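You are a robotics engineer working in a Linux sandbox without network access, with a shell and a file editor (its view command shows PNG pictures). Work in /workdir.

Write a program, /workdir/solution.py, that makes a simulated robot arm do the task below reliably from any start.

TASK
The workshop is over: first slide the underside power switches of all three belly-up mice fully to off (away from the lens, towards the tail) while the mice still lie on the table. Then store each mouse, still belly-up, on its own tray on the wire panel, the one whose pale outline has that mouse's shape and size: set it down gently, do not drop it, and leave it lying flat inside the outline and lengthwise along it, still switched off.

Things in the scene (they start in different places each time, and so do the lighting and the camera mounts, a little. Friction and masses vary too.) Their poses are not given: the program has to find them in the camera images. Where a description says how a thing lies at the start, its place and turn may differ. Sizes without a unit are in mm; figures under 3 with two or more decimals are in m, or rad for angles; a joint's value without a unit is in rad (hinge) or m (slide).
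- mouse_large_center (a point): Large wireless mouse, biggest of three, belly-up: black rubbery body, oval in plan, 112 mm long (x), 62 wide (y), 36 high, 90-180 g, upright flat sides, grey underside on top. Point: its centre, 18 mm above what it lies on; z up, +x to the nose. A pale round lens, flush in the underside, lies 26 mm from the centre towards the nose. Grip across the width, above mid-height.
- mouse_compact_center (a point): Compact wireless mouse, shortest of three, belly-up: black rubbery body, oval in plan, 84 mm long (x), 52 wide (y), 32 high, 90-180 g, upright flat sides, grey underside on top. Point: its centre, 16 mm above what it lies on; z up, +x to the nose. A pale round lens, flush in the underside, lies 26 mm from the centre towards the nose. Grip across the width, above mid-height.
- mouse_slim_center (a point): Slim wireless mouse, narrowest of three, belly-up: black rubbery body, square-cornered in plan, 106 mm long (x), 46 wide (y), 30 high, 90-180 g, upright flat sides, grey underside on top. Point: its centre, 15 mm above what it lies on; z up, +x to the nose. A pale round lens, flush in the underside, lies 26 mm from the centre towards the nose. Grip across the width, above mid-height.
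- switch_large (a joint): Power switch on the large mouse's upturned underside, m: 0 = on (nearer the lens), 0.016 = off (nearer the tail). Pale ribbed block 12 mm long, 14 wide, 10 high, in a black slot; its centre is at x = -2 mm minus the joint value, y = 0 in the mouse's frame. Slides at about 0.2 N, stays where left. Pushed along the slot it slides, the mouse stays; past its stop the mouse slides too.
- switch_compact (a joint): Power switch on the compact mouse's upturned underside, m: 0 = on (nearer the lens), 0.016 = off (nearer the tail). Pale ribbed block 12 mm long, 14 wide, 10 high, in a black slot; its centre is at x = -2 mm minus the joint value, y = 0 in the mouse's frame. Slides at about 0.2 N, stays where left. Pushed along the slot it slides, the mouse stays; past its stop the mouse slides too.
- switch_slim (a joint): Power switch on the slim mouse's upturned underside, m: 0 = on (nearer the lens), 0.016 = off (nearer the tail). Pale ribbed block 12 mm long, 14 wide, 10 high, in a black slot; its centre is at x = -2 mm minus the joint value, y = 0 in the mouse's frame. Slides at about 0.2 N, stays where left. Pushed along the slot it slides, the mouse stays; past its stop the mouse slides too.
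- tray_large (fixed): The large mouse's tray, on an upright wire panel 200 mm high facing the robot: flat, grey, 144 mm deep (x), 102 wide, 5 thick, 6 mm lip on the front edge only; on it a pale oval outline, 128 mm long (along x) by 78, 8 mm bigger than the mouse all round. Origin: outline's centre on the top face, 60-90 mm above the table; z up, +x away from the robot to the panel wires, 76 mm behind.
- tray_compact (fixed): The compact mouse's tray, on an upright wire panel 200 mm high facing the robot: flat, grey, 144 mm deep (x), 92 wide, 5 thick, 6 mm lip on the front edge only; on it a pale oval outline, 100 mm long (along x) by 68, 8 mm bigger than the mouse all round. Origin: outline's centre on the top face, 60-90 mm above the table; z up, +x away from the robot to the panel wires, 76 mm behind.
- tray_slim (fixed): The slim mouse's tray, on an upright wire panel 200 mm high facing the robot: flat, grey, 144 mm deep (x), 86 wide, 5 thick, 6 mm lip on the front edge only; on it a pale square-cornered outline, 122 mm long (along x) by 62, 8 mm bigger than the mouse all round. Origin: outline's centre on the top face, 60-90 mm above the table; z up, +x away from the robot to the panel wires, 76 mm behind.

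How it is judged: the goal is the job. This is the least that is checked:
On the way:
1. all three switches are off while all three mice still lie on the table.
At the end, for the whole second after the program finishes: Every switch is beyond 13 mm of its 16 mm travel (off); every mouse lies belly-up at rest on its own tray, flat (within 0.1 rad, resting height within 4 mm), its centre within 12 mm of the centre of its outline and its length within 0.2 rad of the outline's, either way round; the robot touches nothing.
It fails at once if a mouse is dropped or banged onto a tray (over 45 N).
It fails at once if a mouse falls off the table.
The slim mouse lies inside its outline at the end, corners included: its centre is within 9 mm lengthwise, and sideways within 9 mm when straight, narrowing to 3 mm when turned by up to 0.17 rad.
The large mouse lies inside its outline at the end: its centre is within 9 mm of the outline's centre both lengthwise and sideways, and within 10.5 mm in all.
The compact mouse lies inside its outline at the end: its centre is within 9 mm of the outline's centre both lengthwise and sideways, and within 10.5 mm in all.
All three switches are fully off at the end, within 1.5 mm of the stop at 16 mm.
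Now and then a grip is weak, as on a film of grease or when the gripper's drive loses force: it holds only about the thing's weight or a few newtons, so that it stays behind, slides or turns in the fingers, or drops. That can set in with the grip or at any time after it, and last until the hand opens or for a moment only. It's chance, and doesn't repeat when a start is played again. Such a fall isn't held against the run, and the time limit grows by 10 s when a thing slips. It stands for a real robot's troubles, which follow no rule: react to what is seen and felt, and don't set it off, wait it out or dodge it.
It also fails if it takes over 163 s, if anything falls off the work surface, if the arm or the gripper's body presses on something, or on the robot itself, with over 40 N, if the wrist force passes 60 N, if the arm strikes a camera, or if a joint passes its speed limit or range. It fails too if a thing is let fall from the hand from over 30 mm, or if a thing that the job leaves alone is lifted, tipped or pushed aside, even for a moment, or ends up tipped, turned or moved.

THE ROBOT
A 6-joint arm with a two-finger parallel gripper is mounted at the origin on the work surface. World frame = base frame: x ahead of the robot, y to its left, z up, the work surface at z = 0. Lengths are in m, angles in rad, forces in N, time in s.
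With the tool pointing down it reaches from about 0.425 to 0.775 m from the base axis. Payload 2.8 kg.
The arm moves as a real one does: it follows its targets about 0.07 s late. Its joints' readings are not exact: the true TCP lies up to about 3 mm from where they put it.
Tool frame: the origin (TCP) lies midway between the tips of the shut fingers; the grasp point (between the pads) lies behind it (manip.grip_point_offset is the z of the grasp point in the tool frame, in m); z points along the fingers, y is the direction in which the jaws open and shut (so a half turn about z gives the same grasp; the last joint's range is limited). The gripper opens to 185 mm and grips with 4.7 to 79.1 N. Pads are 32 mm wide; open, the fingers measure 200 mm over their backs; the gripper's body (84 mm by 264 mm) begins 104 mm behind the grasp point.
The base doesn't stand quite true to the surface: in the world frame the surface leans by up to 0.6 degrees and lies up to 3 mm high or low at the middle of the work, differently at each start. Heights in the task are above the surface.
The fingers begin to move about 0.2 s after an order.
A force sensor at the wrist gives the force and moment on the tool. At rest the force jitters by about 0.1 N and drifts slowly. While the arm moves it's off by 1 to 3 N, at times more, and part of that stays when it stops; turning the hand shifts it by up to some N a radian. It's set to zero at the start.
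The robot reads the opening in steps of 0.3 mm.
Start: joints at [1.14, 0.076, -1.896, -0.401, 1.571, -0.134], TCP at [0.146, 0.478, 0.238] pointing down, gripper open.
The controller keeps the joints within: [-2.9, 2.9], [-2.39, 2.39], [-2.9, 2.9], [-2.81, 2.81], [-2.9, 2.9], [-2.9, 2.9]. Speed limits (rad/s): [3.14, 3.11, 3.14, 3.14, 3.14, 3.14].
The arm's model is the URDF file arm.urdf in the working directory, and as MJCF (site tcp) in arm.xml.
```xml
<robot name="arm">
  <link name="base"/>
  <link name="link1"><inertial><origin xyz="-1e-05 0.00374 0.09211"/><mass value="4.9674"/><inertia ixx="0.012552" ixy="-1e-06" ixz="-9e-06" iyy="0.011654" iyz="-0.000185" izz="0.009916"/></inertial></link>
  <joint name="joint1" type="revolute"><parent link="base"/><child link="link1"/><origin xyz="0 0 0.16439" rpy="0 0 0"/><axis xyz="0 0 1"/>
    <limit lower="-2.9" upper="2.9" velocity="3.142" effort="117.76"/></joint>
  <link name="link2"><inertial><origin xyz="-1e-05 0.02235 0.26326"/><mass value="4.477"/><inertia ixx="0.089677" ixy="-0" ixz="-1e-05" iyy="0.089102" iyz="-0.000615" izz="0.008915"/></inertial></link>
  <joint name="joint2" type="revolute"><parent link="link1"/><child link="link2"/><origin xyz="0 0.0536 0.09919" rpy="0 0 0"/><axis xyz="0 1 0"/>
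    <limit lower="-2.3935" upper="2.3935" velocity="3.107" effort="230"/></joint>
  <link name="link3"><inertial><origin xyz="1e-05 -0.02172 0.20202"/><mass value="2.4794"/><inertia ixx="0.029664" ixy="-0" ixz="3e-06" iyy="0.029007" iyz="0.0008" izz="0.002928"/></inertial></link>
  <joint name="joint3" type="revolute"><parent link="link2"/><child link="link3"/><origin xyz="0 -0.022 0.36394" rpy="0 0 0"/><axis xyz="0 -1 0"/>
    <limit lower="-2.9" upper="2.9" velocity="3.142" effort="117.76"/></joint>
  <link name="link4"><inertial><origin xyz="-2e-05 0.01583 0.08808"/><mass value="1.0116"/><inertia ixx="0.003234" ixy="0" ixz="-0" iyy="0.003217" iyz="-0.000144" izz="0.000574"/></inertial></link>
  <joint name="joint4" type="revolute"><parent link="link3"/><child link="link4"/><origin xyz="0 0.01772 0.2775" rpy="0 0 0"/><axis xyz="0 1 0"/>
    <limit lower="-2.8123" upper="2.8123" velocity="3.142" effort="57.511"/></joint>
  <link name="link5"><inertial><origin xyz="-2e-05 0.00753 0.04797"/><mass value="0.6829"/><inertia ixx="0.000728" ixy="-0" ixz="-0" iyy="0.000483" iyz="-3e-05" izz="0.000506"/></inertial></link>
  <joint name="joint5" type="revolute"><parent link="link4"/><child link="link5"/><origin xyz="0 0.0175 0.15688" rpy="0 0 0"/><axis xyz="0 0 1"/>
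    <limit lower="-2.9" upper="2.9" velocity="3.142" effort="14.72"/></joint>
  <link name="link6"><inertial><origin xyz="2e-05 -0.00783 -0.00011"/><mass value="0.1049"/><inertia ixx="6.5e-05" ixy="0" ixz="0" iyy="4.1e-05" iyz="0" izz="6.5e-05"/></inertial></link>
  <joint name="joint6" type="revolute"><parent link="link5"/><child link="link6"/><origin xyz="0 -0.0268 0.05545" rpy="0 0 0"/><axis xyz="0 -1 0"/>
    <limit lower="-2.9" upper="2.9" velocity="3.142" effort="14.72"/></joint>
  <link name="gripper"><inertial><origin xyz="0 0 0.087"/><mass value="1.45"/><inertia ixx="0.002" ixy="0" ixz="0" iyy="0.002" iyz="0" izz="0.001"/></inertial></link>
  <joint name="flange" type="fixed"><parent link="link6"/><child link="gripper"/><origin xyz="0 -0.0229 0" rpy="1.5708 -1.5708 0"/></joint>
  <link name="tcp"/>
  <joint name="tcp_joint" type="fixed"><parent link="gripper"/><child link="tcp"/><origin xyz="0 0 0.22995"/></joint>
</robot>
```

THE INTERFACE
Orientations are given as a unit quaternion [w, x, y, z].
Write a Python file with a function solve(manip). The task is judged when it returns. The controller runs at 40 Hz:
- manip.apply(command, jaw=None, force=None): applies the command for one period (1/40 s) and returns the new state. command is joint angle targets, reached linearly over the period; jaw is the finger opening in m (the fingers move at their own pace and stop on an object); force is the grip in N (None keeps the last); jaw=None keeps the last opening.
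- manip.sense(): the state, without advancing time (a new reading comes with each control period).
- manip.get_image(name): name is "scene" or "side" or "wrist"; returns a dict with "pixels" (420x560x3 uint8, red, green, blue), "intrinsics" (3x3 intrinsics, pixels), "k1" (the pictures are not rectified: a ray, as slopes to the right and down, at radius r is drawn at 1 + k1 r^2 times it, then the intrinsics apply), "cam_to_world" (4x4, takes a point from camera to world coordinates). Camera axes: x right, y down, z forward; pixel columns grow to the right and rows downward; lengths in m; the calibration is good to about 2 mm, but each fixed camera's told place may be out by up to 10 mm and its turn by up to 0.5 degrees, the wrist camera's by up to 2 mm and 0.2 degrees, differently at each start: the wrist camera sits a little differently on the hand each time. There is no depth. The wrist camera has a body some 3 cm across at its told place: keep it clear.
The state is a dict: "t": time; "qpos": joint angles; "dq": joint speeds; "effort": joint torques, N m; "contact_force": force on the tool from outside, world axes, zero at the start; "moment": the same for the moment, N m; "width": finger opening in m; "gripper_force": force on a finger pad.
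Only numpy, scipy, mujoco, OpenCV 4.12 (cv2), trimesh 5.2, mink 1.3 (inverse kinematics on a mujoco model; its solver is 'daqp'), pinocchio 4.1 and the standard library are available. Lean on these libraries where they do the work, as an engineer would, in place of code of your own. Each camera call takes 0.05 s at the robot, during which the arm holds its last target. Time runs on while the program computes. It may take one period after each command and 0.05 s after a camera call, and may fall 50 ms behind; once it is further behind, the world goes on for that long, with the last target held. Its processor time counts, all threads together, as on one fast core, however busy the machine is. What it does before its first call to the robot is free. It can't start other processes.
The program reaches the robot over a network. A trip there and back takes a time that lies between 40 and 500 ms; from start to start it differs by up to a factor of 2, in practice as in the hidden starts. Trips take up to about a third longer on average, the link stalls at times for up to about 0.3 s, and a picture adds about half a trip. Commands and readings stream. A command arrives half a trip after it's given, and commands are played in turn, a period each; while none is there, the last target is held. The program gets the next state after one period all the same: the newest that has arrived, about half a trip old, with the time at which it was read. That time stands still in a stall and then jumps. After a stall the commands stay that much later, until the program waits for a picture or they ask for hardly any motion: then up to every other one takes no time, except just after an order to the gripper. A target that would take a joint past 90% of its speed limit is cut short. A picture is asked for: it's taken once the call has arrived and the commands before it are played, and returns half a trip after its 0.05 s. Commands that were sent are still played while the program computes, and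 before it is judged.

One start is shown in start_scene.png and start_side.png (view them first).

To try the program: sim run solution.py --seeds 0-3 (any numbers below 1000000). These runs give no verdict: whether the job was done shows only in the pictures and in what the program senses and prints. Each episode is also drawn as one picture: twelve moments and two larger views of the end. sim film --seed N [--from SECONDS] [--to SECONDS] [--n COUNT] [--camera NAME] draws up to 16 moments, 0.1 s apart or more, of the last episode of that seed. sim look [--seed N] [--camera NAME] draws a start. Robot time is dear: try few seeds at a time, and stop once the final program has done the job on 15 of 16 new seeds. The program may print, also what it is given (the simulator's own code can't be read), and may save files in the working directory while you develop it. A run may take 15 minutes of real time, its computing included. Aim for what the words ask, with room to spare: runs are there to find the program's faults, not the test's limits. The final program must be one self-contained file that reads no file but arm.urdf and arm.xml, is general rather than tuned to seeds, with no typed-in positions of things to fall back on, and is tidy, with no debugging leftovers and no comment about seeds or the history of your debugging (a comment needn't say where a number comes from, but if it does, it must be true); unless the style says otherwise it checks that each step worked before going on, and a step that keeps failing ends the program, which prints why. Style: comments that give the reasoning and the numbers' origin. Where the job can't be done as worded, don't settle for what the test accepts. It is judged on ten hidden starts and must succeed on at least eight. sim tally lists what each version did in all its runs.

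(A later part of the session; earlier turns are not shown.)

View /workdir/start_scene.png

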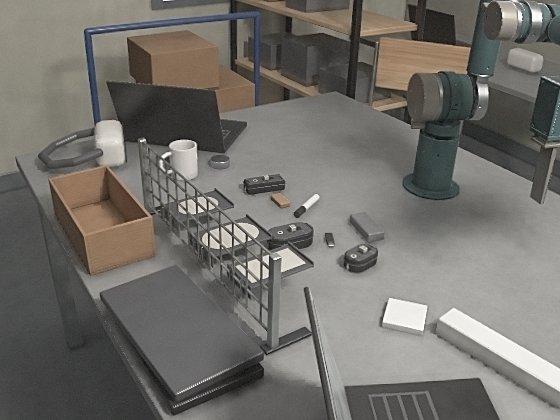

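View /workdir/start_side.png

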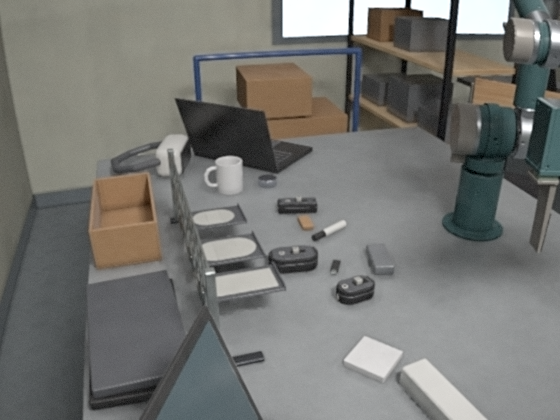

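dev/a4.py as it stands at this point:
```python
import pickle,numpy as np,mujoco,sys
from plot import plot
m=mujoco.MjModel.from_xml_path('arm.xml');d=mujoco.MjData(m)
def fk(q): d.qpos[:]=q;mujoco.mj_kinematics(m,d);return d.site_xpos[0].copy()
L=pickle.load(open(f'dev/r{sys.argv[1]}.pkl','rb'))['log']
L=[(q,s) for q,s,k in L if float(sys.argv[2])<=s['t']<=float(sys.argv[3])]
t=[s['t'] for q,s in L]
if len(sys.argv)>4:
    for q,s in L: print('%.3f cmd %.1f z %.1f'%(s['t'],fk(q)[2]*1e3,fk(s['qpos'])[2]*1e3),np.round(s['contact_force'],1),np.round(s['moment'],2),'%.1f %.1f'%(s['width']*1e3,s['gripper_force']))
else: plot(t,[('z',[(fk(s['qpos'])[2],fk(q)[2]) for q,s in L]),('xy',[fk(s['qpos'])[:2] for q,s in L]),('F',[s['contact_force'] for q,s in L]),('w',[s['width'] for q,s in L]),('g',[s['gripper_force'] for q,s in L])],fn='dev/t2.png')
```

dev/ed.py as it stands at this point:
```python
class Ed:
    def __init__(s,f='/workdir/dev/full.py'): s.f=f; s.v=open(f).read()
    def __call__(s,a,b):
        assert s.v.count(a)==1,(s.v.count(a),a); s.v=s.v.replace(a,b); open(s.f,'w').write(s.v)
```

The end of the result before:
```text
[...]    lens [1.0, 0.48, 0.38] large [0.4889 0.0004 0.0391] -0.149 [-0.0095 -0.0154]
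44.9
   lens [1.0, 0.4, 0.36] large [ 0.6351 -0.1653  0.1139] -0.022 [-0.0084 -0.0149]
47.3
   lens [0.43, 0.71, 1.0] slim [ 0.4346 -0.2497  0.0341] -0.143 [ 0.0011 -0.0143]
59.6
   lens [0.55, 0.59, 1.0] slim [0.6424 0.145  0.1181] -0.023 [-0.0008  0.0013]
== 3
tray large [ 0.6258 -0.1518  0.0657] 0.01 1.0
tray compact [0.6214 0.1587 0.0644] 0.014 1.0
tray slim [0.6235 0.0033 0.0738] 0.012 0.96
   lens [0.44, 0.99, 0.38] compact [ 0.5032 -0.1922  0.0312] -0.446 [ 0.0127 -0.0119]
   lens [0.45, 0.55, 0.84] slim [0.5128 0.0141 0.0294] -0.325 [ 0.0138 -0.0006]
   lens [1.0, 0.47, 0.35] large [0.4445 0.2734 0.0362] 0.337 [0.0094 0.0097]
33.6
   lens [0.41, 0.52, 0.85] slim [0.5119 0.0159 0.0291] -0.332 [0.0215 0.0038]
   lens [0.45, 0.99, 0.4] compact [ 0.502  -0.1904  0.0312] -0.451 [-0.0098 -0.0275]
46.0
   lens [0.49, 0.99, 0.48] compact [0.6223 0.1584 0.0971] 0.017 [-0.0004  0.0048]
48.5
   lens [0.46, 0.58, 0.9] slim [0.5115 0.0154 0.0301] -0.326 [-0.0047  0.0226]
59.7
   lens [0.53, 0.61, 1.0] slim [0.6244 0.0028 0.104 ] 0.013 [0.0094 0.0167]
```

```bash
cd /workdir; cat dev/full.py dev/rec.py > dev/try.py; sim run dev/try.py --seeds 5-8 > dev/o1.txt; grep -v -e pale -e '^    tray' dev/o1.txt
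```

```text
seed 5: ran (86.98 s, 1.66 s of it while the program computed)
  peaks (forces smoothed over 0.04 s; joint_speed as a share of its limit): {'wrist_N': 8.28, 'joint_speed': 0.58}
  printed:
       lens [0.44, 0.96, 0.42] compact [ 0.5048 -0.0001  0.0307] -0.068 [ 0.0177 -0.0023]
       lens [0.43, 0.61, 0.99] slim [ 0.458  -0.2259  0.0273] 0.312 [0.0047 0.0055]
       lens [0.95, 0.43, 0.39] large [0.4106 0.2272 0.0356] 0.428 [0.021 0.002]
       mount [ 0.0014 -0.    ]
       moved [-0.0001 -0.      0.0005] -0.001
     13.6 s  large mouse: switch at 1.5 mm
       moved [-0.0018  0.0001  0.    ] 0.002
     18.2 s  large mouse: switch at 15.8 mm
       moved [0.0003 0.0002 0.0005] 0.001
     19.6 s  compact mouse: switch at 2.7 mm
       moved [-0.0019  0.0002  0.    ] 0.004
     24.2 s  compact mouse: switch at 15.8 mm
       moved [ 0.0006 -0.0003  0.0001] 0.003
     25.7 s  slim mouse: switch at 1.1 mm
       moved [-0.0019 -0.0001  0.    ] 0.0
     30.3 s  slim mouse: switch at 15.7 mm
       lens [0.51, 1.0, 0.42] compact [0.5017 0.0002 0.0313] -0.066 [-0.0034  0.0015]
       lens [0.59, 0.68, 0.99] slim [ 0.4546 -0.2269  0.0267] 0.309 [0.0043 0.0175]
       off [-0.1144 -0.1104 -0.0801] -0.071
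       grip 0.0 0
     36.1 s     hold d=[-0.0007  0.0001 -0.0002] rot=[-0.0036  0.0026 -0.0011] s=0.96 Fz=-1.4 g=30.0
     38.2 s     hold d=[0.0004 0.0001 0.0002] rot=[-0.0014 -0.0072 -0.0043] s=0.96 Fz=-1.2 g=30.0
     39.3 s     hold d=[-0.0001  0.0002 -0.0001] rot=[-0.0014 -0.0028  0.0011] s=0.96 Fz=-1.1 g=30.0
     41.4 s     touch 0.0004 F 5.9
       lens [0.52, 1.0, 0.43] compact [0.6162 0.1109 0.1119] 0.005 [-0.003 -0.004]
       off [ 0.0007 -0.0004  0.0005] -0.001
     44.3 s  compact mouse: stored
       lens [0.37, 0.63, 1.0] slim [ 0.4552 -0.2268  0.0288] 0.313 [0.0059 0.0148]
       off [-0.1628 -0.027  -0.0708] 0.309
       grip 0.0 0
     50.4 s     hold d=[-0.      0.0004 -0.0008] rot=[ 0.003   0.036  -0.0057] s=0.98 Fz=-0.9 g=30.0
     51.9 s     hold d=[ 0.0001 -0.0005 -0.0005] rot=[ 0.0028 -0.0064  0.004 ] s=0.95 Fz=-1.3 g=30.0
     53.0 s     hold d=[0.0002 0.0002 0.0011] rot=[ 0.0026  0.0144 -0.0008] s=0.97 Fz=-1.0 g=30.0
     55.7 s     touch 0.0011 F 7.6
       lens [0.63, 0.53, 1.0] slim [ 0.6182 -0.1994  0.0995] 0.005 [0.0054 0.0044]
       off [ 0.0003 -0.0004 -0.0001] 0.001
     58.7 s  slim mouse: stored
       lens [1.0, 0.47, 0.36] large [0.4075 0.226  0.037 ] 0.427 [0.     0.0015]
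       off [-0.2073  0.2713 -0.0782] 0.421
       grip 0.0 0
     64.9 s     hold d=[-0.001   0.0001 -0.0204] rot=[ 0.001  -0.0003 -0.0029] s=1.00 Fz=-0.1 g=4.1
     64.9 s  large mouse: the grip is weak or has slipped
     64.9 s  large mouse: it slips in the fingers, putting it back
     70.5 s     touch -0.0061 F 0.3
       lens [1.0, 0.49, 0.36] large [0.4067 0.2253 0.0371] 0.425 [-0.0006  0.0019]
       off [-0.2081  0.2706 -0.0782] 0.419
       grip 0.0 0
     76.8 s     hold d=[-0.0008 -0.0001 -0.0008] rot=[-0.001  -0.0097  0.0022] s=0.93 Fz=-1.7 g=30.0
     79.2 s     hold d=[0.0004 0.0001 0.0005] rot=[ 0.001   0.0094 -0.0026] s=1.00 Fz=-1.5 g=30.0
     80.4 s     hold d=[-0.     -0.0005  0.0001] rot=[ 0.0008  0.0001 -0.001 ] s=0.98 Fz=-1.0 g=30.0
     82.4 s     touch 0.0002 F 7.3
       lens [0.48, 0.99, 0.46] compact [0.6166 0.1109 0.1117] 0.011 [-0.0017 -0.0014]
       lens [1.0, 0.42, 0.37] large [ 0.6169 -0.0442  0.1159] 0.004 [-0.0006  0.0043]
       off [ 0.0005 -0.0002  0.0006] -0.002
     85.4 s  large mouse: stored
     85.4 s  done: all three mice are switched off and stored
    saved 7
seed 6: ran (80.16 s, 2.02 s of it while the program computed)
  peaks (forces smoothed over 0.04 s; joint_speed as a share of its limit): {'wrist_N': 7.98, 'joint_speed': 0.59}
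  printed:
       lens [0.44, 0.53, 0.92] slim [ 0.4477 -0.0241  0.0346] -0.429 [ 0.0026 -0.0095]
       lens [0.41, 0.99, 0.37] compact [ 0.4852 -0.2453  0.0368] 0.138 [-0.0022 -0.0246]
       lens [1.0, 0.39, 0.41] large [0.4411 0.2934 0.0414] 0.36 [-0.0036 -0.0041]
       mount [-0.0005  0.0001]
       moved [-0.     -0.     -0.0001] -0.001
     14.8 s  large mouse: switch at 1.2 mm
       moved [-0.002  0.     0.   ] 0.001
     19.5 s  large mouse: switch at 16.1 mm
       moved [ 0.0005 -0.0001  0.0001] 0.001
     21.6 s  slim mouse: switch at 1.9 mm
       moved [-0.002   0.0001  0.    ] 0.0
     26.3 s  slim mouse: switch at 16.3 mm
       moved [ 0.0004 -0.0002 -0.0001] 0.003
     27.8 s  compact mouse: switch at 2.9 mm
       moved [-0.002  -0.0002  0.    ] 0.0
     32.4 s  compact mouse: switch at 16.1 mm
       lens [0.43, 0.99, 0.37] compact [ 0.484  -0.2461  0.0379] 0.141 [-0.0038 -0.0129]
       lens [0.49, 0.57, 0.97] slim [ 0.4468 -0.0238  0.035 ] -0.429 [ 0.0019 -0.0353]
       off [-0.1485 -0.141  -0.0595] 0.162
       grip 0.0 0
     39.1 s     hold d=[-0.0002  0.0001 -0.0011] rot=[-0.0007  0.0054 -0.0002] s=0.98 Fz=-1.2 g=30.0
     40.9 s     hold d=[ 0.0008 -0.0004  0.0003] rot=[ 0.0013  0.006  -0.0023] s=1.00 Fz=-1.4 g=30.0
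     42.1 s     hold d=[-0.0008 -0.0005 -0.0005] rot=[-0.002   0.0028 -0.0007] s=0.98 Fz=-1.2 g=30.0
     44.7 s     touch 0.0015 F 8.5
       lens [0.43, 0.99, 0.49] compact [ 0.6355 -0.1081  0.0983] -0.025 [-0.0175 -0.0032]
       off [-0.      0.0001  0.0008] -0.004
     47.9 s  compact mouse: stored
       lens [0.41, 0.63, 1.0] slim [ 0.4469 -0.0237  0.0353] -0.427 [-0.0026  0.0041]
       off [-0.1897 -0.2303 -0.084 ] -0.404
       grip 0.0 0
     53.8 s     hold d=[-0.0004 -0.0002 -0.    ] rot=[-0.      0.0139 -0.002 ] s=1.00 Fz=-1.2 g=30.0
     56.0 s     hold d=[0.0004 0.0001 0.0005] rot=[ 0.     -0.0008  0.0006] s=1.00 Fz=-1.3 g=30.0
     57.3 s     hold d=[-0.0001  0.0007  0.0007] rot=[ 0.0017  0.021  -0.0017] s=1.00 Fz=-1.6 g=30.0
     59.4 s     touch 0.0005 F 6.8
       lens [0.57, 0.6, 1.0] slim [0.6422 0.2023 0.1195] -0.023 [-0.0024 -0.0022]
       off [ 0.0006 -0.      0.0003] -0.0
     62.7 s  slim mouse: stored
       lens [1.0, 0.48, 0.41] large [0.4399 0.2925 0.0421] 0.36 [-0.0124  0.0111]
       off [-0.2042  0.241  -0.0782] 0.382
       grip 0.0 0
     68.5 s     hold d=[-0.0005 -0.0001  0.0001] rot=[ 0.0007 -0.001  -0.0041] s=1.00 Fz=-1.7 g=30.0
     70.9 s     hold d=[-0.      0.     -0.0004] rot=[0.0017 0.0148 0.0007] s=1.00 Fz=-1.6 g=30.0
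     72.3 s     hold d=[ 0.0002 -0.0004  0.0002] rot=[ 0.0018 -0.0022  0.0001] s=1.00 Fz=-1.4 g=30.0
     74.8 s     touch 0.0006 F 8.4
       lens [0.44, 0.99, 0.53] compact [ 0.6353 -0.1083  0.0977] -0.031 [-0.0131 -0.0112]
       lens [1.0, 0.46, 0.4] large [0.6395 0.047  0.1208] -0.022 [-0.0112 -0.0001]
       off [0.0009 0.     0.0005] 0.0
     78.0 s  large mouse: stored
     78.0 s  done: all three mice are switched off and stored
    saved 4
seed 7: ran (77.18 s, 1.97 s of it while the program computed)
  peaks (forces smoothed over 0.04 s; joint_speed as a share of its limit): {'wrist_N': 10.06, 'joint_speed': 0.57}
  printed:
       lens [1.0, 0.51, 0.4] large [ 0.4193 -0.1853  0.0369] 0.103 [0.0159 0.0002]
       lens [0.45, 0.56, 0.93] slim [0.437  0.0451 0.0317] -0.11 [0.0143 0.0025]
       lens [0.48, 1.0, 0.42] compact [0.4993 0.246  0.0361] -0.193 [ 0.0084 -0.001 ]
       mount [-0.0008  0.001 ]
       moved [-0.0001  0.      0.0002] -0.002
     14.3 s  compact mouse: switch at 2.8 mm
       moved [-0.0018  0.      0.    ] 0.004
     18.9 s  compact mouse: switch at 16.2 mm
       moved [ 0.0005 -0.0001  0.0004] 0.002
     20.3 s  slim mouse: switch at 2.0 mm
       moved [-0.0018  0.0001  0.    ] 0.002
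     24.9 s  slim mouse: switch at 16.3 mm
       moved [ 0.0003 -0.0004  0.0004] 0.001
     26.5 s  large mouse: switch at 1.7 mm
       moved [-0.0018 -0.0002  0.    ] 0.005
     31.0 s  large mouse: switch at 16.0 mm
       lens [0.55, 0.71, 0.96] slim [0.4362 0.0444 0.0319] -0.108 [0.0104 0.0153]
       lens [0.43, 1.0, 0.37] compact [0.4985 0.2455 0.0373] -0.191 [-0.0118  0.0061]
       off [-0.0862  0.1207 -0.0628] -0.235
       grip 0.0 0
     37.3 s     hold d=[-0.0004 -0.0002 -0.0004] rot=[-0.0009 -0.0094 -0.0016] s=0.98 Fz=-1.7 g=30.0
     39.4 s     hold d=[0.0006 0.0003 0.0001] rot=[-0.0006  0.0001  0.0002] s=0.96 Fz=-1.2 g=30.0
     40.6 s     hold d=[-0.0002  0.     -0.    ] rot=[-0.0012 -0.006  -0.0009] s=0.98 Fz=-1.5 g=30.0
     42.6 s     touch 0.0010 F 8.2
       lens [0.47, 1.0, 0.49] compact [0.59   0.1284 0.1008] 0.045 [-0.0069  0.    ]
       off [ 0.0001 -0.0003  0.0007] 0.001
     45.9 s  compact mouse: stored
       lens [0.44, 0.59, 1.0] slim [0.4366 0.0442 0.0323] -0.106 [-0.0016  0.0187]
       lens [1.0, 0.45, 0.45] large [ 0.4188 -0.1866  0.0373] 0.099 [ 0.0039 -0.0066]
       off [-0.1572  0.2325 -0.079 ] -0.148
       grip 0.0 0
     51.9 s     hold d=[-0.0003  0.      0.0008] rot=[0.0014 0.0004 0.0009] s=0.98 Fz=-1.2 g=30.0
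     54.1 s     hold d=[ 0.0003  0.     -0.0004] rot=[ 0.0017 -0.0025 -0.0001] s=0.98 Fz=-1.4 g=30.0
     55.5 s     hold d=[-0.     -0.0001  0.0002] rot=[ 0.0008  0.0032 -0.0009] s=0.98 Fz=-1.6 g=30.0
     57.7 s     touch -0.0006 F 8.3
       lens [0.65, 0.51, 1.0] slim [ 0.6036 -0.1818  0.1111] 0.043 [ 0.0171 -0.0001]
       lens [0.56, 0.52, 0.46] large [ 0.451  -0.1585  0.0385] -1.828 [-0.025   0.0271]
       off [ 0.0003 -0.0003 -0.0002] 0.001
     61.0 s  slim mouse: stored
       lens [1.0, 0.48, 0.35] large [ 0.4186 -0.1867  0.0375] 0.105 [-0.0019 -0.0007]
       off [-0.1843 -0.1525 -0.0894] 0.063
       grip 0.0 0
     66.8 s     hold d=[-0.0001  0.0005 -0.0011] rot=[0.002  0.0077 0.0024] s=0.95 Fz=-1.9 g=30.0
     68.6 s     hold d=[ 0.0001 -0.0004 -0.0001] rot=[ 0.0002 -0.0054 -0.0012] s=0.98 Fz=-1.7 g=30.0
     69.9 s     hold d=[ 0.0001 -0.      0.0003] rot=[-0.0001  0.0017 -0.0011] s=1.00 Fz=-1.7 g=30.0
     72.1 s     touch 0.0012 F 9.8
       lens [1.0, 0.4, 0.37] large [ 0.5969 -0.0268  0.1277] 0.041 [ 0.0028 -0.0029]
       lens [0.42, 0.99, 0.51] compact [0.59   0.1284 0.1003] 0.054 [-0.0106  0.0021]
       off [ 0.0004 -0.0001  0.0008] -0.001
     75.3 s  large mouse: stored
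     75.3 s  done: all three mice are switched off and stored
    saved 5
seed 8: ran (77.4 s, 1.48 s of it while the program computed)
  peaks (forces smoothed over 0.04 s; joint_speed as a share of its limit): {'wrist_N': 9.12, 'joint_speed': 0.74}
  printed:
       lens [0.44, 0.98, 0.47] compact [0.4211 0.1955 0.0326] -0.746 [ 0.0062 -0.0167]
       lens [0.99, 0.51, 0.39] large [ 0.4316 -0.0554  0.0367] 0.44 [ 0.0082 -0.0125]
       lens [0.39, 0.52, 0.94] slim [ 0.4466 -0.2152  0.0316] 0.07 [0.0072 0.0027]
       mount [-0.0008  0.0008]
       moved [ 0.0001 -0.0001  0.0002] -0.002
     14.4 s  compact mouse: switch at 1.2 mm
       moved [-0.0018  0.0001  0.    ] -0.002
     19.1 s  compact mouse: switch at 16.2 mm
       moved [ 0.0005 -0.0003  0.0002] 0.002
     20.9 s  large mouse: switch at 0.6 mm
       moved [-0.0019 -0.0001  0.    ] -0.0
     25.4 s  large mouse: switch at 15.9 mm
       moved [ 0.0007 -0.0001  0.0002] -0.0
     26.8 s  slim mouse: switch at 1.1 mm
       moved [-0.0019 -0.0004  0.    ] -0.001
     31.4 s  slim mouse: switch at 16.0 mm
       lens [0.44, 1.0, 0.39] compact [0.4208 0.1958 0.0339] -0.752 [-0.0083 -0.0064]
       off [-0.1879  0.3436 -0.0669] -0.793
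       grip 0.0 0
     37.6 s     hold d=[-0.0007  0.0002 -0.0008] rot=[-0.0021  0.005  -0.0017] s=0.98 Fz=-1.2 g=30.0
     40.5 s     hold d=[ 0.0001  0.0002 -0.0003] rot=[-0.0033 -0.0029  0.002 ] s=0.98 Fz=-1.0 g=30.0
     41.7 s     hold d=[-0.0002 -0.0005 -0.0002] rot=[-0.0025  0.0026 -0.0032] s=0.98 Fz=-0.9 g=30.0
     44.0 s     touch 0.0005 F 7.3
       lens [0.49, 1.0, 0.45] compact [ 0.623  -0.1402  0.1013] 0.036 [-0.0146 -0.0096]
       off [ 0.0006 -0.0003  0.0005] -0.004
     47.0 s  compact mouse: stored
       lens [0.99, 0.4, 0.39] large [ 0.431  -0.0574  0.0385] 0.44 [-0.002  -0.0137]
       lens [0.56, 0.59, 0.87] slim [ 0.4455 -0.2158  0.0334] 0.067 [0.0021 0.0006]
       off [-0.1873 -0.0648 -0.0713] 0.398
       grip 0.0 0
     52.8 s     hold d=[-0.0001  0.0006 -0.0008] rot=[0.0004 0.0167 0.0019] s=0.96 Fz=-1.3 g=30.0
     54.4 s     hold d=[ 0.0001 -0.0001 -0.0003] rot=[ 0.0007  0.0001 -0.0016] s=0.97 Fz=-1.3 g=30.0
     55.7 s     hold d=[-0.     -0.0006 -0.    ] rot=[ 0.0004 -0.0069 -0.002 ] s=1.00 Fz=-1.4 g=30.0
     57.9 s     touch 0.0017 F 8.1
       lens [0.43, 1.0, 0.39] compact [ 0.6227 -0.1403  0.101 ] 0.032 [-0.0054 -0.0208]
       lens [1.0, 0.48, 0.4] large [0.6162 0.0148 0.1104] 0.042 [-0.0064  0.0003]
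       off [ 0.0007 -0.0004  0.0005] -0.0
     61.0 s  large mouse: stored
       lens [0.47, 0.61, 1.0] slim [ 0.4458 -0.2166  0.0324] 0.073 [ 0.0176 -0.0181]
       off [-0.1788 -0.3797 -0.0826] 0.031
       grip 0.0 0
     66.7 s     hold d=[-0.      0.0006 -0.001 ] rot=[ 0.0002  0.0232 -0.0006] s=0.97 Fz=-1.7 g=21.6
     69.6 s     hold d=[ 0.0003 -0.0002  0.0007] rot=[ 0.0012  0.0002 -0.0006] s=1.00 Fz=-1.4 g=21.6
     70.8 s     hold d=[-0.0001  0.0005 -0.0001] rot=[0.0008 0.0081 0.0002] s=1.00 Fz=-1.3 g=21.6
     72.8 s     touch 0.0013 F 2.0
       lens [0.52, 0.61, 1.0] slim [0.6086 0.1701 0.1153] 0.041 [0.0006 0.0026]
       lens [0.98, 0.39, 0.4] large [0.6156 0.0148 0.1108] 0.038 [-0.0016 -0.0147]
       off [ 0.0003 -0.0003  0.0003] -0.002
     75.8 s  slim mouse: stored
     75.8 s  done: all three mice are switched off and stored
    saved 6
seed 5 drawn, picture: /workdir/pics/film_11_5.png
seed 6 drawn, picture: /workdir/pics/film_11_6.png
seed 7 drawn, picture: /workdir/pics/film_11_7.png
seed 8 drawn, picture: /workdir/pics/film_11_8.png
4 run
```

```bash
cd /workdir; python dev/a4.py 7 63.3 65.3 p | awk 'NR%2==0'; echo; python dev/a4.py 6 65.2 66.8 p | awk 'NR%3==0'; python dev/a4.py 7 62 84; cp dev/t2.png dev/t3.png
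```

View /workdir/dev/t3.png

View /workdir/pics/film_11_8.png

```text
63.317 cmd 29.7 z 51.7 [ 0.8 -0.8 -0.3] [-0.01 -0.01 -0.01] 74.1 0.0
63.375 cmd 24.1 z 41.6 [ 0.9 -0.4 -0. ] [-0.02 -0.04 -0.  ] 74.1 0.0
63.417 cmd 19.7 z 35.1 [ 0.7 -1.5  0.1] [-0.01 -0.02 -0.  ] 74.1 0.0
63.475 cmd 16.4 z 27.3 [1.  0.1 0.5] [-0.01 -0.03 -0.  ] 74.1 0.0
63.517 cmd 14.3 z 22.7 [ 1.7  0.3 -0.1] [-0.02 -0.03  0.  ] 74.1 0.0
63.575 cmd 13.1 z 17.7 [ 0.8 -0.8 -0.9] [-0.02 -0.04 -0.  ] 74.1 0.0
63.625 cmd 12.6 z 14.8 [ 1.  -1.2 -0.9] [-0.03 -0.05 -0.  ] 74.1 0.0
63.675 cmd 12.5 z 13.1 [ 0.8 -1.  -0.9] [-0.04 -0.05  0.01] 74.1 0.0
63.717 cmd 12.5 z 12.5 [ 0.6 -0.6 -0.5] [-0.04 -0.04  0.01] 74.1 0.0
63.767 cmd 12.5 z 12.5 [ 0.7 -0.4 -0.2] [-0.04 -0.03 -0.  ] 74.1 0.0
63.817 cmd 12.5 z 12.7 [ 0.4 -0.3  0.3] [-0.04 -0.03  0.01] 74.1 0.0
63.875 cmd 12.5 z 12.7 [ 0.6 -0.2  0. ] [-0.04 -0.03  0.  ] 74.1 0.0
63.925 cmd 12.5 z 12.7 [ 0.5 -0.3  0. ] [-0.04 -0.04  0.  ] 74.1 0.0
63.967 cmd 12.5 z 12.6 [ 0.6 -0.3  0.1] [-0.03 -0.03  0.  ] 74.1 0.0
64.025 cmd 12.5 z 12.6 [ 0.5 -0.2  0.1] [-0.02 -0.03 -0.  ] 74.1 0.0
64.067 cmd 12.5 z 12.6 [ 0.5 -0.4  0.1] [-0.03 -0.03 -0.  ] 74.1 0.0
64.125 cmd 12.5 z 12.6 [ 0.5 -0.4  0.1] [-0.03 -0.04 -0.  ] 71.7 0.0
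64.167 cmd 12.5 z 12.6 [ 0.6 -0.6  0.1] [-0.03 -0.03 -0.  ] 66.3 0.0
64.225 cmd 12.6 z 12.6 [ 0.2 -0.7  0.8] [-0.03  0.05 -0.02] 61.9 30.0
64.267 cmd 14.2 z 12.6 [ 0.7 -0.7  0.4] [-0.09 -0.06 -0.01] 61.9 30.0
64.325 cmd 18.3 z 12.6 [ 0.6 -0.8  0.5] [-0.08 -0.07 -0.02] 61.9 30.0
64.367 cmd 24.0 z 12.7 [ 0.1 -0.2 -2.8] [-0.04  0.01  0.01] 61.9 30.0
64.417 cmd 29.0 z 13.5 [ 1.5  0.3 -2.7] [-0.01 -0.06 -0.  ] 61.9 9.5
64.467 cmd 31.9 z 16.1 [ 1.8 -0.1 -1.9] [-0.16 -0.13 -0.01] 61.9 4.5
64.525 cmd 32.5 z 22.0 [ 1.2 -1.3 -0.5] [-0.17 -0.06 -0.01] 61.9 4.2
64.575 cmd 32.5 z 27.6 [ 0.3 -0.4  1.2] [-0.17 -0.06 -0.01] 61.9 4.1
64.625 cmd 32.5 z 31.6 [0.7 0.1 2.2] [ 0.06  0.01 -0.  ] 61.9 4.1
64.667 cmd 32.5 z 32.8 [ 0.7 -0.1  1.2] [ 0.11  0.02 -0.01] 61.9 4.1
64.717 cmd 32.5 z 32.8 [0.1 0.7 0.6] [ 0.14  0.1  -0.  ] 61.9 4.1
64.775 cmd 32.5 z 32.7 [-0.1  0.7  0.2] [ 0.17  0.15 -0.01] 61.9 4.1
64.967 cmd 32.5 z 33.0 [ 0.1  0.4 -0.1] [ 0.11  0.1  -0.02] 61.9 4.1
65.025 cmd 32.5 z 33.1 [-0.2  0.5  0. ] [ 0.14  0.12 -0.01] 61.9 4.1
65.067 cmd 32.5 z 33.1 [-0.1  0.6  0.6] [ 0.13  0.1  -0.01] 61.9 4.1
65.117 cmd 32.4 z 33.0 [0.2 0.7 0.6] [ 0.17  0.08 -0.01] 61.9 4.1
65.175 cmd 32.1 z 32.9 [0.3 0.8 0.7] [ 0.2   0.07 -0.03] 61.9 4.1
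65.217 cmd 31.9 z 32.8 [0.6 0.8 0.8] [ 0.22  0.04 -0.02] 61.9 4.1
65.275 cmd 31.6 z 32.5 [0.6 0.5 0.8] [ 0.17  0.   -0.01] 61.9 4.1

65.250 cmd 12.6 z 21.1 [-0.6  2.1 -0.4] [-0.02 -0.   -0.02] 58.0 0.0
65.317 cmd 11.1 z 15.6 [-0.2  1.3 -1.4] [-0.02 -0.   -0.02] 58.0 0.0
65.392 cmd 10.9 z 12.0 [-0.7  2.  -1.2] [-0.04 -0.01 -0.03] 58.0 0.0
65.467 cmd 10.9 z 10.7 [-0.4  2.  -0.7] [-0.02 -0.   -0.03] 58.0 0.0
65.550 cmd 10.9 z 10.9 [-0.5  1.7  0.2] [-0.02 -0.01 -0.03] 58.0 0.0
65.617 cmd 10.9 z 11.0 [-0.4  2.  -0. ] [-0.03 -0.01 -0.03] 58.0 0.0
65.692 cmd 10.9 z 10.9 [-0.2  1.9  0.1] [-0.03  0.   -0.02] 58.0 0.0
65.775 cmd 10.9 z 10.9 [-0.4  1.9 -0.1] [-0.02 -0.   -0.02] 58.0 0.0
65.850 cmd 10.9 z 10.9 [-0.6  1.8 -0. ] [-0.02 -0.   -0.03] 57.2 0.0
65.917 cmd 10.9 z 10.9 [-0.5  1.9  0.3] [-0.02 -0.   -0.03] 49.2 0.0
65.992 cmd 11.5 z 10.9 [-0.6  1.2  0.2] [-0.19  0.02 -0.02] 45.8 30.0
66.075 cmd 16.7 z 10.9 [-0.6  1.1  0.1] [-0.2   0.01 -0.02] 45.8 30.0
66.142 cmd 25.1 z 11.0 [-0.5  1.9 -2.5] [ 0.01 -0.01 -0.03] 45.8 27.2
66.217 cmd 30.3 z 13.3 [ 0.4  1.4 -3.7] [-0.02  0.01 -0.02] 45.8 21.8
66.292 cmd 30.9 z 20.4 [-0.   1.8 -2.6] [-0.01  0.01 -0.03] 45.8 21.6
66.375 cmd 30.9 z 28.7 [-0.8  1.6  0.2] [-0.02  0.   -0.02] 45.8 21.6
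66.450 cmd 30.9 z 31.1 [ 0.   1.5 -0.2] [-0.04 -0.03 -0.02] 45.8 21.6
66.525 cmd 30.9 z 31.0 [-0.2  1.7 -1.5] [-0.02 -0.01 -0.03] 45.8 21.6
66.767 cmd 31.0 z 31.4 [-0.3  1.7 -1.5] [-0.02 -0.01 -0.02] 45.8 21.6
```

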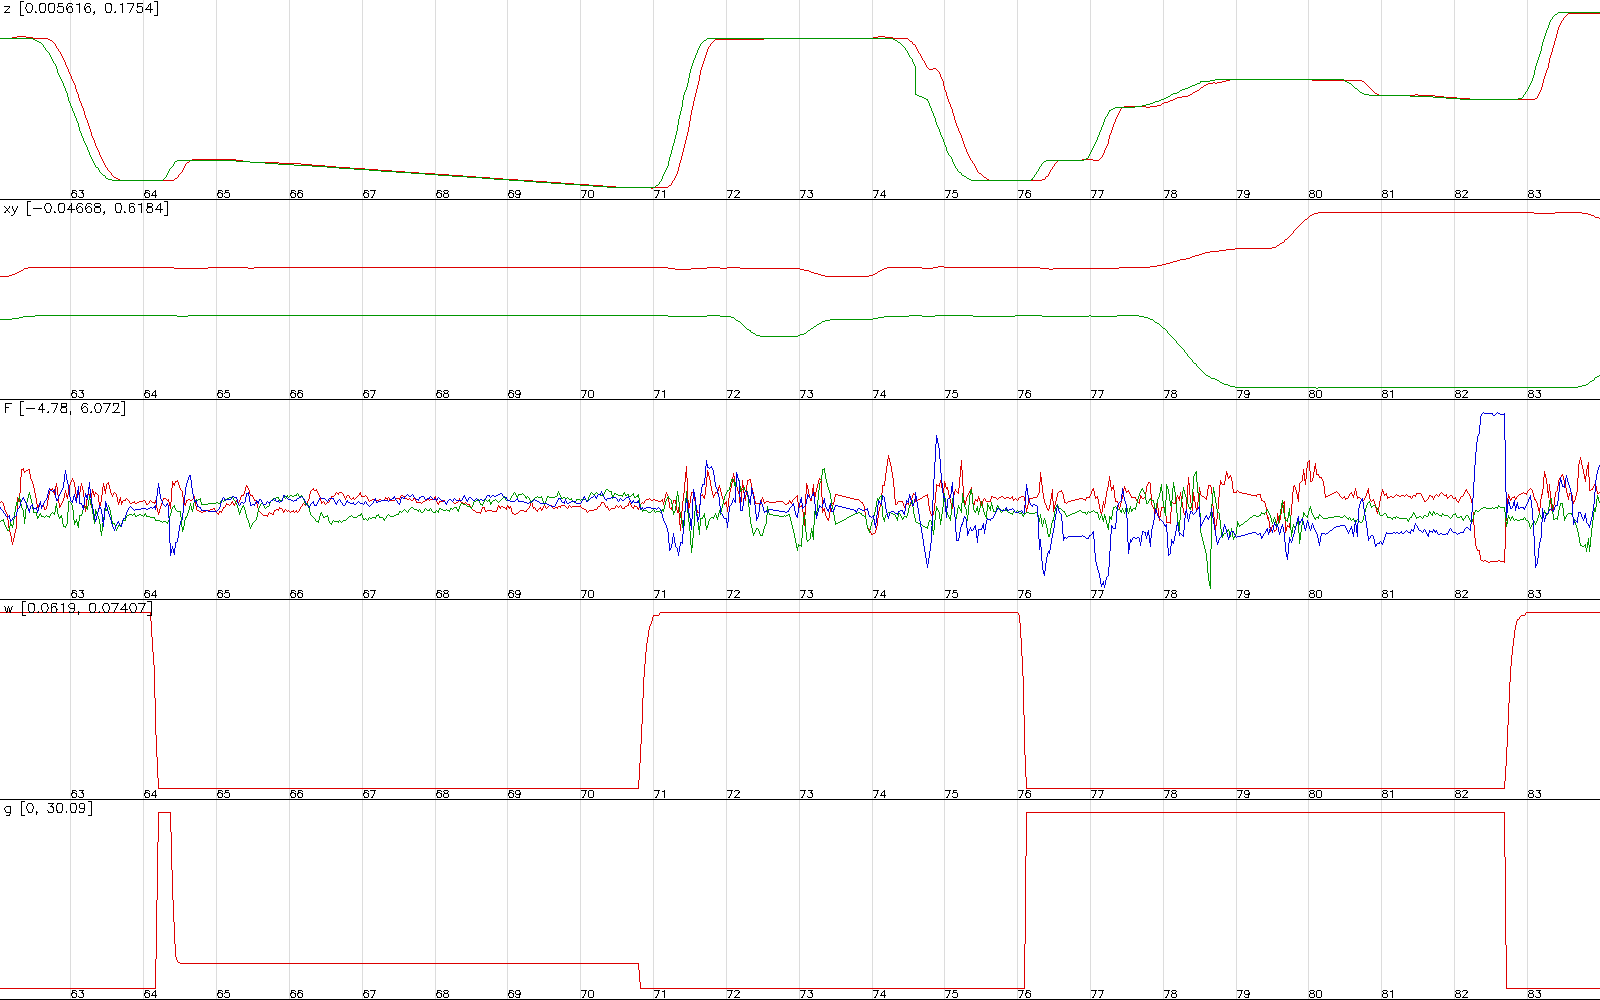

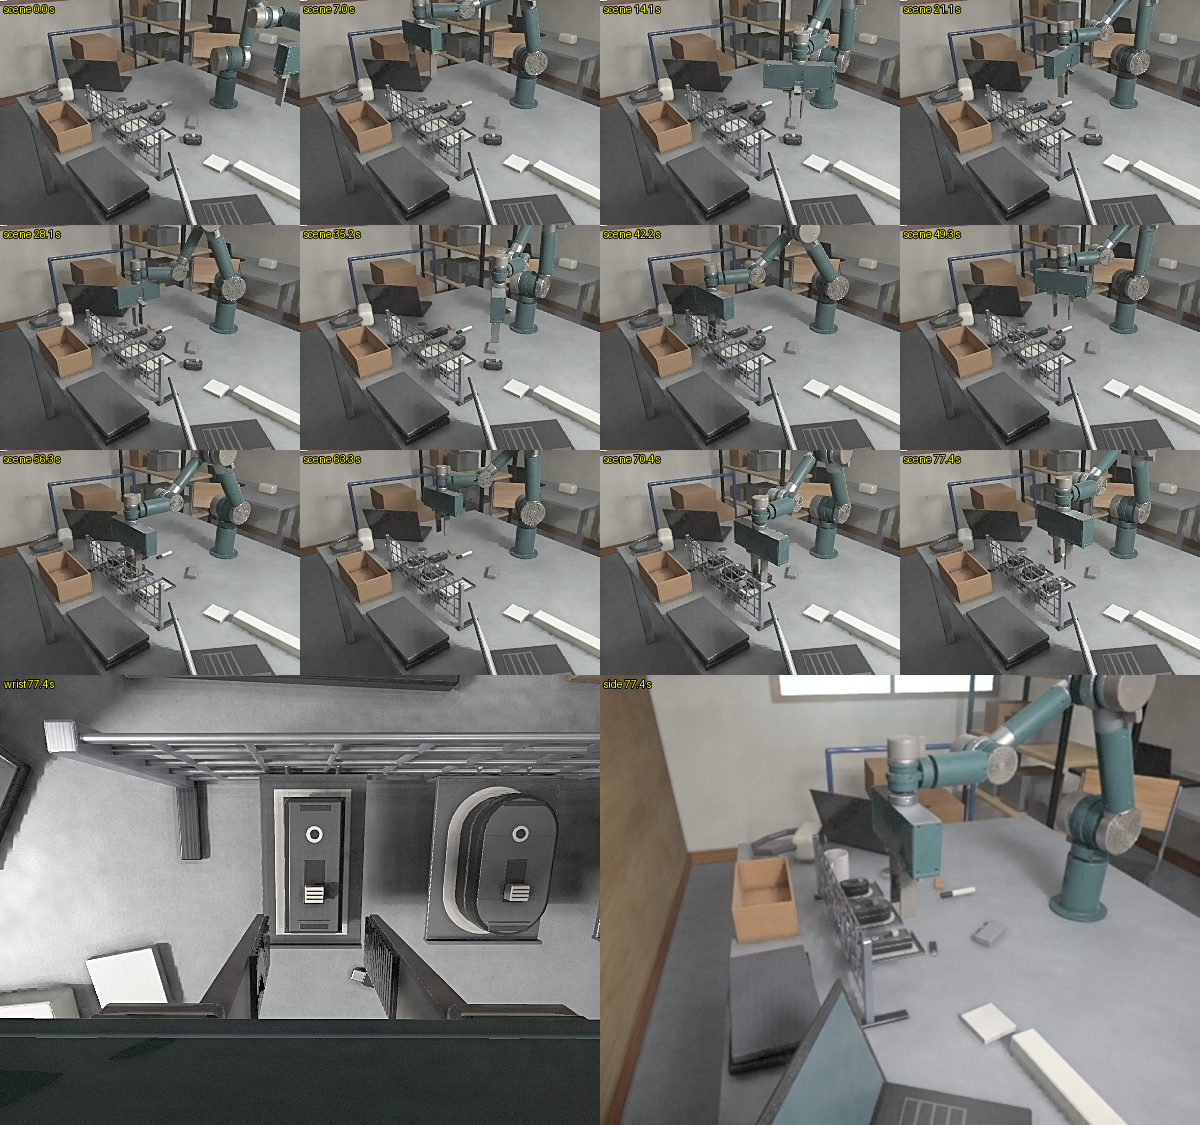

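```bash
cd /workdir/dev; python - <<'E'
from ed import Ed
r=Ed()
r('''        firm = arm.wait_for(lambda state: state["gripper_force"] > 0.8 * GRIP_FORCE)
        if not firm or abs(arm.state["width"] - kind.width) > 0.003:
            return None
''','''        arm.wait_for(lambda state: state["gripper_force"] > 1 or state["width"] < kind.width - 0.003)
        arm.hold(3)  # the force builds up within two periods
        if not self.grip_is_firm() or abs(arm.state["width"] - kind.width) > 0.003:
            return None
''')
r('''    def grip(self, kind):''','''    def grip_is_firm(self):
        """A sound grip reads the ordered force to about 0.1 N, so any real dip means a weak one."""
        return self.arm.state["gripper_force"] > 0.95 * GRIP_FORCE

    def grip(self, kind):''')
r('''    def step_to(self''','''    def hold(self, periods):
        for _ in range(periods):
            self.step()

    def step_to(self''')
r('''        if support > GOOD_SUPPORT:
            held = np.linalg.inv(view.hand) @ pose
        depth = -place(held, [(end * kind.length / 2, 0, -kind.height) for end in (-1, 1)])[:, 2].min()
        if support <= GOOD_SUPPORT or self.arm.state["gripper_force"] < GRIP_FORCE / 2:
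            self.say(f"{kind.name} mouse: the grip is weak or has slipped")
            depth += WORST_SAG
        return held, depth
''','''        if support <= GOOD_SUPPORT:
            self.say(f"{kind.name} mouse: it is not where it was gripped")
            return held, depth_below_hand(kind, held) + WORST_SAG
        held = np.linalg.inv(view.hand) @ pose
        return held, depth_below_hand(kind, held)
''')
r('''class Job:''','''def depth_below_hand(kind, held):
    """How far the lower end of a held mouse hangs below the fingertips."""
    return -place(held, [(end * kind.length / 2, 0, -kind.height) for end in (-1, 1)])[:, 2].min()


class Job:''')
r('''        level_depth = kind.height - held[2, 3]
        gripped_depth = level_depth + abs(held[2, 0]) * kind.length / 2
''','''        level_depth, gripped_depth = kind.height - held[2, 3], depth_below_hand(kind, held)
''')
r('''        if depth > gripped_depth + 0.005:
            self.say(f"{kind.name} mouse: it slips in the fingers, putting it back")''','''        if depth > gripped_depth + 0.005 or not self.grip_is_firm():  # the fit is good to 2 mm
            self.say(f"{kind.name} mouse: the grip is weak or slipping, putting it back")''')
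r('''        held, depth = self.check_hold(kind, held)
        arm.move_to_height(min(arm.position[2], tray[2, 3] + depth + CLEARANCE), speed=0.06)
        self.set_down''','''        self.set_down''')
r('''        """Lower the held mouse until it is carried by the surface.

''','''        """Lower the held mouse until it is carried by the surface.

        All the way by feel, as it may have slid down in the fingers since it was last looked at.
''')
r("if not arm.creep_down(level - 0.006,","if not arm.creep_down(level - 0.004,")
r("""    def move_to_height(self, z, speed=0.4):
        self.move(np.r_[self.position[:2], z], speed=speed)""","""    def move_to_height(self, z):
        self.move(np.r_[self.position[:2], z])""")
E
cd ..; python - <<'E'
import pickle,cv2,numpy as np
ims=[np.clip(pickle.load(open(f'dev/r{n}.pkl','rb'))['views'][3]['pixels'][20:320,260:,::-1]*1.5,0,255).astype('u1') for n in range(8)]
cv2.imwrite('dev/t.png',cv2.resize(np.vstack([np.hstack(ims[:4]),np.hstack(ims[4:])]),None,fx=1.4,fy=1.4))
E
```

View /workdir/dev/t.png

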